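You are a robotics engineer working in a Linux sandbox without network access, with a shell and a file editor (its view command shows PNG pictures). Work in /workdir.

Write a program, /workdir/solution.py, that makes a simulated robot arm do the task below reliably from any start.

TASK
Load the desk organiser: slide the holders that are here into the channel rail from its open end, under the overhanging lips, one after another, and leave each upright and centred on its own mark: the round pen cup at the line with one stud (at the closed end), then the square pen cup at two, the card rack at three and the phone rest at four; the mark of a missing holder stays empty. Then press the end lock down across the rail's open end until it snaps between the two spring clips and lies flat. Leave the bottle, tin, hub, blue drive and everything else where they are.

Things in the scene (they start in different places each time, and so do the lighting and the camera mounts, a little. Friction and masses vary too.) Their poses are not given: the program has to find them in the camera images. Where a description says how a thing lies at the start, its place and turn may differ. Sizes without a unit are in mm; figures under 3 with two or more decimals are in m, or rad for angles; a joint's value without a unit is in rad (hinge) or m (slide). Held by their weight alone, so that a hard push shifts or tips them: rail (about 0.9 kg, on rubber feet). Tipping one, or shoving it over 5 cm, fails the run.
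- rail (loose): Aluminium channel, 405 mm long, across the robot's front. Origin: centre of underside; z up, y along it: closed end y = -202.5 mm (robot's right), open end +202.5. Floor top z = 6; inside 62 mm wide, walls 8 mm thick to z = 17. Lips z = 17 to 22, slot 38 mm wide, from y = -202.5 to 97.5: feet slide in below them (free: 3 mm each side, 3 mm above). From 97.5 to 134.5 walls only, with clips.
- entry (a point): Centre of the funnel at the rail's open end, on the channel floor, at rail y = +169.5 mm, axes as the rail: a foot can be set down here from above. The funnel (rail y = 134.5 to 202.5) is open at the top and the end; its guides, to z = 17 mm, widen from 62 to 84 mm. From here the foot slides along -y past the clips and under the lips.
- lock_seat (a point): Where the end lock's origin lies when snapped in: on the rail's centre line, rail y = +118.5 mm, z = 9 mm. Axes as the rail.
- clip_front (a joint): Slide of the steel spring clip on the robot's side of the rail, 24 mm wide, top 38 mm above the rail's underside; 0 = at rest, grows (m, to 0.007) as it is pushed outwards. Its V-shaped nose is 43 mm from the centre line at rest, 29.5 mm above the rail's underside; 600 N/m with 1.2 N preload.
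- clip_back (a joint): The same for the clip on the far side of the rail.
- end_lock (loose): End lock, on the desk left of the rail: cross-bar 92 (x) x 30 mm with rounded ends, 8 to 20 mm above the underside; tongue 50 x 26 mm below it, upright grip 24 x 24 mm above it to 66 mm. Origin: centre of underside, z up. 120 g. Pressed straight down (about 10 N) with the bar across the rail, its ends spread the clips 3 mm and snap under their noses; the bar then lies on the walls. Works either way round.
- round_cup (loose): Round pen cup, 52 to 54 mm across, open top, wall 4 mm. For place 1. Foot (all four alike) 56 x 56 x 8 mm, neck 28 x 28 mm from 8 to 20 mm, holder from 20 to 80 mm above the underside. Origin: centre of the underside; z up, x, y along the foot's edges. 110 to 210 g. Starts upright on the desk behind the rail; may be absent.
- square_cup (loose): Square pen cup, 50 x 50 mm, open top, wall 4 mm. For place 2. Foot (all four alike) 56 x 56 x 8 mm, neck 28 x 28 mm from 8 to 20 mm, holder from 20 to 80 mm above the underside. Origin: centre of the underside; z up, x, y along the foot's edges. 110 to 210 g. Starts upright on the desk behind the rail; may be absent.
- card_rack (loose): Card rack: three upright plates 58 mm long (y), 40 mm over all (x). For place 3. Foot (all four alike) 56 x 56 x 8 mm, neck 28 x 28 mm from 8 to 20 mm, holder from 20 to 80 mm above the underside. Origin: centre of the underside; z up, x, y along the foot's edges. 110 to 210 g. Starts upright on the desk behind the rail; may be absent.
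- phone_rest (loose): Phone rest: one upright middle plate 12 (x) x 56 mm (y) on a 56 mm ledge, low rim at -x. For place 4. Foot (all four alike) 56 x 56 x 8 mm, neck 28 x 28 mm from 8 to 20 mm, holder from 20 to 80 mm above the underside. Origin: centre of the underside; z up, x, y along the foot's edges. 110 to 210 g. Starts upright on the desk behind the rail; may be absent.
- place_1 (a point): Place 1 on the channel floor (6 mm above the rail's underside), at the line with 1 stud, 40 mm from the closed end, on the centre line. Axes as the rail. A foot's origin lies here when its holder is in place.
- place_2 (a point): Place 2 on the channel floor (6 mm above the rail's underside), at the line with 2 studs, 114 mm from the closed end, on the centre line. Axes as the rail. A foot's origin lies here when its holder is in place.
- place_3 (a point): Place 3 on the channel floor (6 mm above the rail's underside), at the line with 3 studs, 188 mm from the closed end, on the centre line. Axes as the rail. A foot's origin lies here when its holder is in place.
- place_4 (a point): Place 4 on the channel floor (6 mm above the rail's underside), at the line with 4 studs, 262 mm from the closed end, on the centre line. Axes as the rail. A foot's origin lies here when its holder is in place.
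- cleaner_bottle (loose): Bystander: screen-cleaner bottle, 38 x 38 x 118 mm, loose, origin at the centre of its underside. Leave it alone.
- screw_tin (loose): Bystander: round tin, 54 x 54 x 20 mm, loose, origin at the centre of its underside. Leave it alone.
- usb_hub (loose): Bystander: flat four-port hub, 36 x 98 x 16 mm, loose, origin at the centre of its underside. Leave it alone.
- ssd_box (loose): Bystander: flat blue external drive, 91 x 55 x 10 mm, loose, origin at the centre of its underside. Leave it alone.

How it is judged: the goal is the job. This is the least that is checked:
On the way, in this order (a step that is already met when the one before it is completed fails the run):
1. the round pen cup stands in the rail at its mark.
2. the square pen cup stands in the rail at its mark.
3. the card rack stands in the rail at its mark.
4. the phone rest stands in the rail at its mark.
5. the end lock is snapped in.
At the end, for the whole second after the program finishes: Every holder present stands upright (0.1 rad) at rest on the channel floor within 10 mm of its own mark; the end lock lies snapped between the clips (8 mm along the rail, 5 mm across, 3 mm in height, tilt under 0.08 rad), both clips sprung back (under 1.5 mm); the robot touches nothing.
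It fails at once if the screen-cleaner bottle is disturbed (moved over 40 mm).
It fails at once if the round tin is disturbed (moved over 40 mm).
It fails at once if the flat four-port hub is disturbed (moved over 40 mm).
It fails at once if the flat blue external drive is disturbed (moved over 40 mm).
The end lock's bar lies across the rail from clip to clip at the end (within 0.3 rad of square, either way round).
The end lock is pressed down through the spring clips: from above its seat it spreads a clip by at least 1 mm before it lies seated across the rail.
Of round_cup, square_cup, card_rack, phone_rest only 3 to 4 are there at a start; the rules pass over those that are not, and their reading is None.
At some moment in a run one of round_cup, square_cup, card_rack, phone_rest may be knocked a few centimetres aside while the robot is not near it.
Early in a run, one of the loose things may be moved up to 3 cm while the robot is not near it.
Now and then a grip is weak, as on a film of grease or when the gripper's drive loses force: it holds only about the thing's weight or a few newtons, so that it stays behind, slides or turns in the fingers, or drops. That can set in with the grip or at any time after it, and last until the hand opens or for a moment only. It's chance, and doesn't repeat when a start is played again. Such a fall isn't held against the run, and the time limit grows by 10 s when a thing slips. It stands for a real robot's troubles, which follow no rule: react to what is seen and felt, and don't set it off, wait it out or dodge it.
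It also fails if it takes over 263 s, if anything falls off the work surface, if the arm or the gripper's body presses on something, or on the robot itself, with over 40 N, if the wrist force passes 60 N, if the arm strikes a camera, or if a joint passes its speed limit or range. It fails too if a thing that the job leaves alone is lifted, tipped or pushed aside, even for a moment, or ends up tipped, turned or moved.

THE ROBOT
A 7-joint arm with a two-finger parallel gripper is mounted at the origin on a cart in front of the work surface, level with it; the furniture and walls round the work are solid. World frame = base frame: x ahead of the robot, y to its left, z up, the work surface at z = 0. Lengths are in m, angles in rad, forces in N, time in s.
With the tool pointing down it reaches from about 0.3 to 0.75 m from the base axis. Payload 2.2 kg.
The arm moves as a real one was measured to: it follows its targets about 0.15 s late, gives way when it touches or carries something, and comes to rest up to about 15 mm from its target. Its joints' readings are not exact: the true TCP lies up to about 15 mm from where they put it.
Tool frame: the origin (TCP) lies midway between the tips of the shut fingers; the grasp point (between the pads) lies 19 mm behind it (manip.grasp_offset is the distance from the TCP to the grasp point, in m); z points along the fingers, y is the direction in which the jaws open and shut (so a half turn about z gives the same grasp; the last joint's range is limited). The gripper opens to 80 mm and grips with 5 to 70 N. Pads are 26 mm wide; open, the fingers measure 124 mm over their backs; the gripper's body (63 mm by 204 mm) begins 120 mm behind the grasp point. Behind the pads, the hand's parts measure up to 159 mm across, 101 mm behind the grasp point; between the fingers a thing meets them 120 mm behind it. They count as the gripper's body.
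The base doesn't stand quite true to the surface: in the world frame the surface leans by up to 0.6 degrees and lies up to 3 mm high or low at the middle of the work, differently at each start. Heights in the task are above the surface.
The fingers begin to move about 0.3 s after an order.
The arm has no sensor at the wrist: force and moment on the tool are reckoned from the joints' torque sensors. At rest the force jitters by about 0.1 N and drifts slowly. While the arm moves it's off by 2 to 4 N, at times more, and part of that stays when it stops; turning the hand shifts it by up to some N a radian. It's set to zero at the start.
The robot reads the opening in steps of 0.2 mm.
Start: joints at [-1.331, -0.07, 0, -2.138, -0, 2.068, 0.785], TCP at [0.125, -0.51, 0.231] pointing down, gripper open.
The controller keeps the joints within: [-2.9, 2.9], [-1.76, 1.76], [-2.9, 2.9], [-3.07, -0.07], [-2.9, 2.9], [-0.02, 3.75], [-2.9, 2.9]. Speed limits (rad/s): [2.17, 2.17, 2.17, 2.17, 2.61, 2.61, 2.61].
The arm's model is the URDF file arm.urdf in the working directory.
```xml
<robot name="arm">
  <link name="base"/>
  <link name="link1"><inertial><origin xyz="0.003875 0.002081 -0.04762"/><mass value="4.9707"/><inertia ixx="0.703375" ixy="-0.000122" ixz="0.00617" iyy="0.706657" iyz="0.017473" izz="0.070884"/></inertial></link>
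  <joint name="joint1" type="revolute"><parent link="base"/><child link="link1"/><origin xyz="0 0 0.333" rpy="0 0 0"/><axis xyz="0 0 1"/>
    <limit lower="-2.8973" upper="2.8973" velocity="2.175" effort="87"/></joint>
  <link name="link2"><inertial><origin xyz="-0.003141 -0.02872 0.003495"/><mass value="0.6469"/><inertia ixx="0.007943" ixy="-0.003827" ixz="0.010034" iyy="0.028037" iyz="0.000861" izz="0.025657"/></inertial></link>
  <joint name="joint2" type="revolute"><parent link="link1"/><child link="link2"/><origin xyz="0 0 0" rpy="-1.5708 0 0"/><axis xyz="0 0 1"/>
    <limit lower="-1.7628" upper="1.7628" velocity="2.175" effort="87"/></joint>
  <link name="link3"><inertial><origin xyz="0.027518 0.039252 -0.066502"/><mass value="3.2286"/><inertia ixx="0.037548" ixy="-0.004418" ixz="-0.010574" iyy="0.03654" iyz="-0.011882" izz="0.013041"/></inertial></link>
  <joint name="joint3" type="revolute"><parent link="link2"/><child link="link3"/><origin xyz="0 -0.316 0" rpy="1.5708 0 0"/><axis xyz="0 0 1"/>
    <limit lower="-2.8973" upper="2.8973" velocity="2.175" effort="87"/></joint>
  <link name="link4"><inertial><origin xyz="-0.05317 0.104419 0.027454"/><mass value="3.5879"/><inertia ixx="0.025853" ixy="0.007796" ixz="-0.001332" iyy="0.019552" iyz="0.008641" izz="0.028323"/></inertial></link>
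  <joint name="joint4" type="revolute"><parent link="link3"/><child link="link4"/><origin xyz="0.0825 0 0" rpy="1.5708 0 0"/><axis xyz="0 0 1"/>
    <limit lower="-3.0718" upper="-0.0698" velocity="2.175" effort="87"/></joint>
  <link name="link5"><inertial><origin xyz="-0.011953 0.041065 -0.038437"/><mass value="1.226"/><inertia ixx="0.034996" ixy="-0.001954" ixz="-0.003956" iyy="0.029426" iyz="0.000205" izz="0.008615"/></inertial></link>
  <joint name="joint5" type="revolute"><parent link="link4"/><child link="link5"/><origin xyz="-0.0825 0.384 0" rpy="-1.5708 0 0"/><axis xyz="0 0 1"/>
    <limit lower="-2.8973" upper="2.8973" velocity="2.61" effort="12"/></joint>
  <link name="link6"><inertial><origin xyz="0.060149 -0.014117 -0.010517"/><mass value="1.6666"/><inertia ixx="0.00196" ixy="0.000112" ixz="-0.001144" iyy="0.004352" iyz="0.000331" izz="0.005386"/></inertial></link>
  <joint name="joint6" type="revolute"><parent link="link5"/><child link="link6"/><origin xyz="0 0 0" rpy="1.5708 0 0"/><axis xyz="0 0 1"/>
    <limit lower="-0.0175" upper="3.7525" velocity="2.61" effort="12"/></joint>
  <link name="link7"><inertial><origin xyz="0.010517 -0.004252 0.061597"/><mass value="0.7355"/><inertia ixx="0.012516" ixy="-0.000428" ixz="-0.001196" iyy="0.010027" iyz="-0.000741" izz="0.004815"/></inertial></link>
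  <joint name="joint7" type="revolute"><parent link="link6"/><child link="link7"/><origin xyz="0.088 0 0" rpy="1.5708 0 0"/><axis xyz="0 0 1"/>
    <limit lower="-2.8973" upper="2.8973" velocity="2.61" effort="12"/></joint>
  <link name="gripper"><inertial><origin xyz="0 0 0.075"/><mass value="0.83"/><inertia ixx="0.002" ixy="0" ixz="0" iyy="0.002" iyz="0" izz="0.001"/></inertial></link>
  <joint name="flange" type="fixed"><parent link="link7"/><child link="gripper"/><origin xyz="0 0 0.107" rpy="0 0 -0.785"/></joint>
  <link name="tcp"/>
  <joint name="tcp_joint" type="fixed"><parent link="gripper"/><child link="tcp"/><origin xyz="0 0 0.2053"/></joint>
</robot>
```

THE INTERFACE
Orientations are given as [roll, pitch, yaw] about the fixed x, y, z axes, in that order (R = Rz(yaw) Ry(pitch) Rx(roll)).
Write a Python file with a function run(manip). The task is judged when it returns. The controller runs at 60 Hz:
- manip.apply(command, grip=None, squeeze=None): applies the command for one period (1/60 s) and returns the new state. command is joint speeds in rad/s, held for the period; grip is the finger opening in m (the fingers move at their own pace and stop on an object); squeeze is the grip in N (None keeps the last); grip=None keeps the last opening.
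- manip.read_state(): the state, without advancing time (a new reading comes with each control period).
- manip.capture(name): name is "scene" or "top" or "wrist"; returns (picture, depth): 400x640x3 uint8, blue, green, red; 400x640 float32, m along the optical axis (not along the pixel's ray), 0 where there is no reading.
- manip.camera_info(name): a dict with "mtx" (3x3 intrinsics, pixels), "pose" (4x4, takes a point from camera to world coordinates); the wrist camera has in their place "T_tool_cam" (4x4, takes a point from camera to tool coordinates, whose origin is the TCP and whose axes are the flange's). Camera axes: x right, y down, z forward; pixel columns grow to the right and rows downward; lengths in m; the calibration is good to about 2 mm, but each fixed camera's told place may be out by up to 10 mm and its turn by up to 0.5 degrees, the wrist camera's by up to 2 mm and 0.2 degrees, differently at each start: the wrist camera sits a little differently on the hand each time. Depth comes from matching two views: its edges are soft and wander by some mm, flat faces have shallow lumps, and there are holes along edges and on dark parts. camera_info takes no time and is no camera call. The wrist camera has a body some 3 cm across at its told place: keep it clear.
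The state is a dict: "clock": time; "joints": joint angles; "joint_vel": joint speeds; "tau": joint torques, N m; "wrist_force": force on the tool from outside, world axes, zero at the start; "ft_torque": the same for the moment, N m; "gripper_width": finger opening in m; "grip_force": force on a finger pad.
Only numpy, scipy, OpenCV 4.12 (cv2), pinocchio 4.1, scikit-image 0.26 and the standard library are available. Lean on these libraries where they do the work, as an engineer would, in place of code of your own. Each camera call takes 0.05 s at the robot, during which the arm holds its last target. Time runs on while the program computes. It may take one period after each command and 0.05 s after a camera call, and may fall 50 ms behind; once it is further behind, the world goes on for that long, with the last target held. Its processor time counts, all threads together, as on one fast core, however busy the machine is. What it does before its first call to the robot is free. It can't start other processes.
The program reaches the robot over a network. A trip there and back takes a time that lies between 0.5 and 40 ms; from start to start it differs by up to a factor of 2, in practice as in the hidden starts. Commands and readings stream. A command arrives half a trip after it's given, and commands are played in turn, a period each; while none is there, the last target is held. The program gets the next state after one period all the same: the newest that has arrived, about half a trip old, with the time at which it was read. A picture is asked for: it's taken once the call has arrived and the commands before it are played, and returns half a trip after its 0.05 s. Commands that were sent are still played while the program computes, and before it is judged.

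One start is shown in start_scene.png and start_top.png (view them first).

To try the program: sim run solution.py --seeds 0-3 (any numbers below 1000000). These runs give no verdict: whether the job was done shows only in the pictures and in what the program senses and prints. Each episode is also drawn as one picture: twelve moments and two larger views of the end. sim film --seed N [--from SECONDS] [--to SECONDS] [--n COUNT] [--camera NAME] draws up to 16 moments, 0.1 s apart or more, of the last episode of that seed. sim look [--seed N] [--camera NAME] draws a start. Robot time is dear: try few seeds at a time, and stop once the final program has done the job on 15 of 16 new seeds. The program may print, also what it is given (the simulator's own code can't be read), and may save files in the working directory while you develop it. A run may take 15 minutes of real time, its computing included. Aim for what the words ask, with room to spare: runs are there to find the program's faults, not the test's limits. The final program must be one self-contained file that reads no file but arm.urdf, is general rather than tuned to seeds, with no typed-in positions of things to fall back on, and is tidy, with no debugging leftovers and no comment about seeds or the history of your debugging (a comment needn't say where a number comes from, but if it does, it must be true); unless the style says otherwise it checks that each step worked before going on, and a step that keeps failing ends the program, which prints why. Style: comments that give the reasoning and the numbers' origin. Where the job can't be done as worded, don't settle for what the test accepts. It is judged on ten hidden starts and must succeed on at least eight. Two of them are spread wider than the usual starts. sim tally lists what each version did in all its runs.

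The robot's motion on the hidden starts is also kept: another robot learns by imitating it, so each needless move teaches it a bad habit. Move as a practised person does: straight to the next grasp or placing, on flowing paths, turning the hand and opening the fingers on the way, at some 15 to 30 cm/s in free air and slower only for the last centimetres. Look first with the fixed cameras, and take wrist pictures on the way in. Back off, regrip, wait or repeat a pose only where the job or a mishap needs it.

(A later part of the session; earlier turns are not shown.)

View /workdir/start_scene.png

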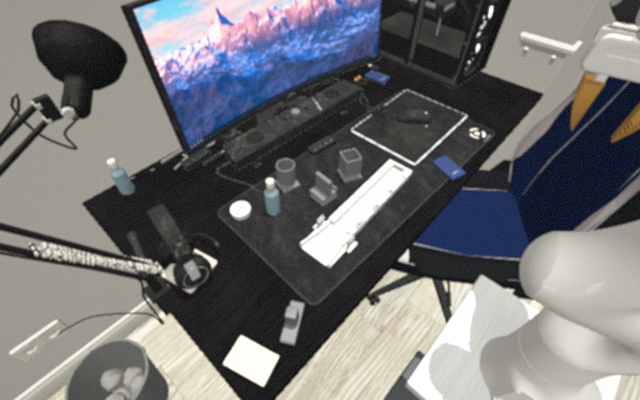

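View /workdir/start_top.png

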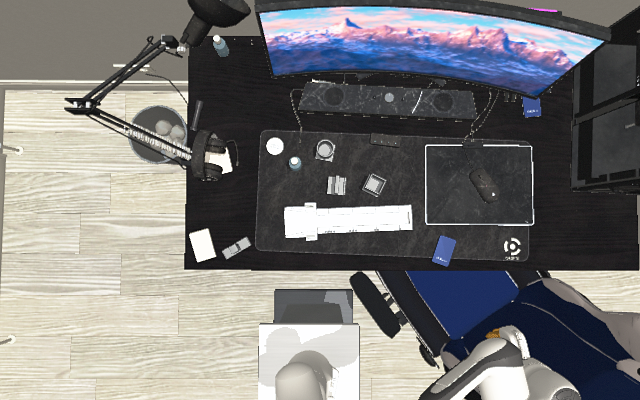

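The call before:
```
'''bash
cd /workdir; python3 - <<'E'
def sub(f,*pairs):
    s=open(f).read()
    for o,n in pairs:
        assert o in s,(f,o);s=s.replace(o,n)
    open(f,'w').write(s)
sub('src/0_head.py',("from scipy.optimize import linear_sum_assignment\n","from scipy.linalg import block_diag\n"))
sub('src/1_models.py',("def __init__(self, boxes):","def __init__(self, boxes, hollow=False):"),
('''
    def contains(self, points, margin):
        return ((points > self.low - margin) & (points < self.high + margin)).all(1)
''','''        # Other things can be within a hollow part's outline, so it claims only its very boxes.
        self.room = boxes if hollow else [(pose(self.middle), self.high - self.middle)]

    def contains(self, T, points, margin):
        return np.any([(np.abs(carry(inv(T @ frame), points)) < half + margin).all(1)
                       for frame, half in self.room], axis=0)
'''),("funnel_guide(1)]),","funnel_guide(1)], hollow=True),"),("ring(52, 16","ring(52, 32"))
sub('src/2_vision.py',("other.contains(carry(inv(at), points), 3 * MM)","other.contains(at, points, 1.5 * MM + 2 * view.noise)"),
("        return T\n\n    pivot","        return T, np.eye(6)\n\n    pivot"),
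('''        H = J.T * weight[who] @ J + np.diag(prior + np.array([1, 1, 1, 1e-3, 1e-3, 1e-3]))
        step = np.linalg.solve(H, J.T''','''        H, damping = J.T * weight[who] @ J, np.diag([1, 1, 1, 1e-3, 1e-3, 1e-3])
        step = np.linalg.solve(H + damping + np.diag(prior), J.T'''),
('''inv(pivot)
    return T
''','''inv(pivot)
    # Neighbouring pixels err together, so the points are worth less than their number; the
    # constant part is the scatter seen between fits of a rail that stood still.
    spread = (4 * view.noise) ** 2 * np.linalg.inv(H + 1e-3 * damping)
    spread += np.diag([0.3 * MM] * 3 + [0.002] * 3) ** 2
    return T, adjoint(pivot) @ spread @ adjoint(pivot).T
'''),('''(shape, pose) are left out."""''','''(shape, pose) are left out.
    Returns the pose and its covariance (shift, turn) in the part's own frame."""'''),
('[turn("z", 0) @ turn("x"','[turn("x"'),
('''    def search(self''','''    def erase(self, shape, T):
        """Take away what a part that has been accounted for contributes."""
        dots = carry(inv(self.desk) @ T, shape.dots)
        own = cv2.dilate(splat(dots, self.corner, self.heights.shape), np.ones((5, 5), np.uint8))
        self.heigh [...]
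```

View /workdir/pics/a.png

```text
32 run
0 0.45s 2156 ['0.25', '-0.42'] ['ro y119 o79 a0 r20', 'sq y119 o76 a0 r20', 'ca y128 o66 a0 r20', 'ph y26 o38 a0 r20', 'en y177 o50 a1 r20']
1 0.45s 2038 ['0.17', '-0.30'] ['ro y124 o79 a0 r16', 'sq y80 o76 a1 r14', 'ca y87 o66 a0 r11', 'ph y84 o38 a0 r20', 'en y110 o50 a0 r20']
2 0.44s 2331 ['-0.55'] ['ro y78 o79 a0 r20', 'ca y139 o66 a0 r20', 'ph y133 o38 a0 r20', 'en y199 o50 a0 r20']
3 0.42s 2189 ['-0.50'] ['ro y125 o79 a1 r18', 'ca y104 o66 a0 r20', 'ph y10 o38 a0 r20', '!!!there is no room to take hold of the end lock']
4 0.46s 2247 ['-0.40', '0.22'] ['ro y115 o79 a0 r18', 'sq y133 o76 a0 r20', 'ph y3 o38 a0 r20', 'en y164 o50 a1 r20']
5 0.42s 2437 ['0.15'] ['sq y75 o76 a1 r20', 'ca y8 o66 a0 r20', 'ph y121 o38 a0 r20', 'en y107 o50 a0 r20']
6 0.47s 2178 ['0.08', '-0.44'] ['ro y82 o79 a0 r20', 'sq y95 o76 a0 r20', 'ca y149 o66 a0 r20', 'en y153 o50 a0 r20']
7 0.46s 2221 ['-0.40', '0.42'] ['ro y130 o79 a0 r20', 'sq y59 o76 a1 r20', 'ph y90 o38 a0 r20', 'en y74 o50 a0 r1']
8 0.43s 2263 ['-0.40'] ['ro y142 o79 a0 r20', 'ca y52 o66 a0 r20', 'ph y91 o38 a0 r20', 'en y198 o50 a1 r20']
9 0.43s 2099 ['-0.24', '0.20'] ['ro y116 o79 a0 r20', 'sq y124 o76 a0 r20', 'ca y162 o66 a0 r20', 'ph y50 o38 a0 r20', '!!!there is no room to take hold of the end lock']
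10 0.43s 2198 ['0.15', '-0.28'] ['ro y111 o79 a0 r20', 'sq y86 o76 a1 r20', 'ca y41 o66 a0 r20', 'ph y6 o38 a0 r18', 'en y180 o50 a0 r0']
11 0.43s 2335 ['-0.22', '0.20'] ['ro y75 o79 a1 r20', 'sq y140 o76 a0 r20', 'ca y67 o66 a0 r20', 'ph y137 o38 a0 r11', 'en y54 o50 a0 r12']
12 0.43s 2323 ['-0.32'] ['ro y84 o79 a1 r15', 'ca y117 o66 a0 r20', 'ph y27 o38 a0 r20', 'en y81 o50 a0 r20']
13 0.44s 2210 ['-0.37', '0.17'] ['ro y55 o79 a1 r20', 'sq y69 o76 a1 r20', 'ca y131 o66 a0 r20', 'ph y22 o38 a0 r20', 'en y81 o50 a0 r17']
14 0.55s 2185 ['0.11', '-0.47'] ['ro y64 o79 a0 r20', 'sq y114 o76 a0 r20', 'ca y69 o66 a0 r15', 'en y195 o50 a0 r20']
15 0.44s 2294 ['-0.46', '0.17'] ['ro y85 o79 a0 r20', 'sq y116 o76 a0 r20', 'ca y26 o66 a0 r20', 'ph y62 o38 a0 r20', 'en y195 o50 a0 r20']
16 0.47s 2420 ['-0.33', '0.12'] ['ro y129 o79 a0 r20', 'sq y78 o76 a1 r20', 'ca y154 o66 a0 r20', 'ph y62 o38 a0 r20', 'en y86 o50 a0 r20']
17 0.44s 2132 ['0.19'] ['sq y105 o76 a0 r20', 'ca y120 o66 a0 r18', 'ph y81 o38 a0 r20', 'en y97 o50 a0 r20']
18 0.43s 2169 ['0.21'] ['sq y68 o76 a1 r20', 'ca y61 o66 a0 r20', 'ph y63 o38 a0 r20', 'en y138 o50 a0 r20']
19 0.48s 2106 ['-0.54', '0.20'] ['ro y103 o79 a0 r20', 'sq y74 o76 a0 r19', 'ca y10 o66 a0 r20', '!!!there is no room to take hold of the phone rest', 'en y47 o50 a0 r20']
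20 0.44s 2296 ['0.23', '-0.48'] ['ro y48 o79 a0 r20', 'sq y88 o76 a0 r20', 'ca y167 o66 a0 r20', 'ph y45 o38 a0 r20', 'en y73 o50 a0 r20']
21 0.45s 2127 ['0.20', '-0.47'] ['ro y98 o79 a0 r20', 'sq y75 o76 a1 r14', 'ca y10 o66 a0 r14', 'ph y16 o38 a0 r20', 'en y55 o50 a0 r20']
22 0.46s 2302 ['0.19', '-0.49'] ['ro y133 o79 a0 r20', 'sq y77 o76 a1 r20', 'ca y9 o66 a0 r20', 'ph y67 o38 a0 r20', 'en y89 o50 a0 r20']
23 0.43s 2271 ['-0.46'] ['ro y111 o79 a1 r20', 'ca y103 o66 a0 r20', 'ph y17 o38 a0 r20', 'en y124 o50 a0 r20']
24 0.46s 2375 ['-0.35', '0.23'] ['ro y54 o79 a0 r20', 'sq y51 o76 a1 r20', 'ca y57 o66 a0 r20', 'ph y9 o38 a0 r20', 'en y57 o50 a0 r20']
25 0.46s 2385 ['-0.29', '0.18'] ['ro y60 o79 a1 r20', 'sq y68 o76 a1 r20', 'ca y6 o66 a0 r20', 'ph y116 o38 a0 r20', 'en y180 o50 a1 r20']
26 0.44s 2310 ['-0.56', '0.18'] ['ro y110 o79 a0 r20', 'sq y54 o76 a1 r20', 'ca y118 o66 a0 r20', 'ph y144 o38 a0 r20', 'en y9 o50 a0 r12']
27 0.44s 2069 ['-0.47', '0.05'] ['ro y95 o79 a0 r20', 'sq y53 o76 a1 r20', 'ca y147 o66 a0 r20', 'ph y139 o38 a0 r20', 'en y176 o50 a0 r20']
28 0.48s 2214 ['-0.41', '0.12'] ['ro y49 o79 a1 r20', 'sq y78 o76 a1 r20', 'ca y84 o66 a0 r20', 'en y220 o50 a1 r20']
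29 0.45s 2261 ['0.18', '-0.41'] ['ro y128 o79 a0 r20', 'sq y85 o76 a0 r20', 'ca y160 o66 a0 r20', 'ph y11 o38 a0 r20', 'en y180 o50 a0 r20']
30 0.43s 2206 ['0.17', '-0.33'] ['ro y127 o79 a0 r20', 'sq y73 o76 a1 r20', 'ca y84 o66 a0 r20', 'ph y28 o38 a0 r20', 'en y6 o50 a0 r20']
31 0.44s 2047 ['-0.45', '0.34'] ['ro y80 o79 a0 r19', 'sq y52 o76 a1 r20', 'ph y49 o38 a0 r20', 'en y165 o50 a0 r16']
32 0.44s 2266 ['0.08'] ['sq y166 o76 a0 r20', 'ca y61 o66 a0 r20', 'ph y7 o38 a0 r20', 'en y157 o50 a0 r20']
33 0.44s 2235 ['0.11', '-0.34'] ['ro y54 o79 a0 r14', 'sq y87 o76 a1 r20', 'ca y172 o66 a0 r20', 'ph y169 o38 a0 r20', 'en y44 o50 a0 r20']
34 0.43s 2265 ['-0.41'] ['ro y127 o79 a0 r20', 'ca y173 o66 a0 r20', 'ph y137 o38 a0 r20', 'en y145 o50 a0 r20']
35 0.45s 2267 ['0.22', '-0.38'] ['ro y66 o79 a0 r20', 'sq y134 o76 a0 r20', 'ca y58 o80 a1 r20', 'ph y8 o38 a0 r20', 'en y22 o50 a0 r20']
36 0.46s 2315 ['0.18', '-0.40'] ['ro y65 o79 a1 r20', 'sq y95 o76 a0 r20', '!!!there is no room to take hold of the card rack', 'ph y164 o38 a0 r20', 'en y73 o50 a0 r20']
37 0.45s 2089 ['0.19'] ['sq y79 o76 a0 r20', 'ca y97 o66 a0 r20', 'ph y98 o38 a0 r20', 'en y224 o50 a1 r20']
38 0.53s 2118 ['-0.33', '0.12'] ['ro y121 o79 a0 r20', 'sq y125 o76 a0 r20', 'ca y31 o66 a0 r20', 'en y110 o50 a0 r20']
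39 0.48s 2165 ['-0.42', '0.18'] ['ro y76 o79 a0 r20', 'sq y6 o76 a1 r20', 'ca y126 o66 a0 r18', 'ph y100 o38 a0 r20', 'en y149 o50 a0 r20']
```

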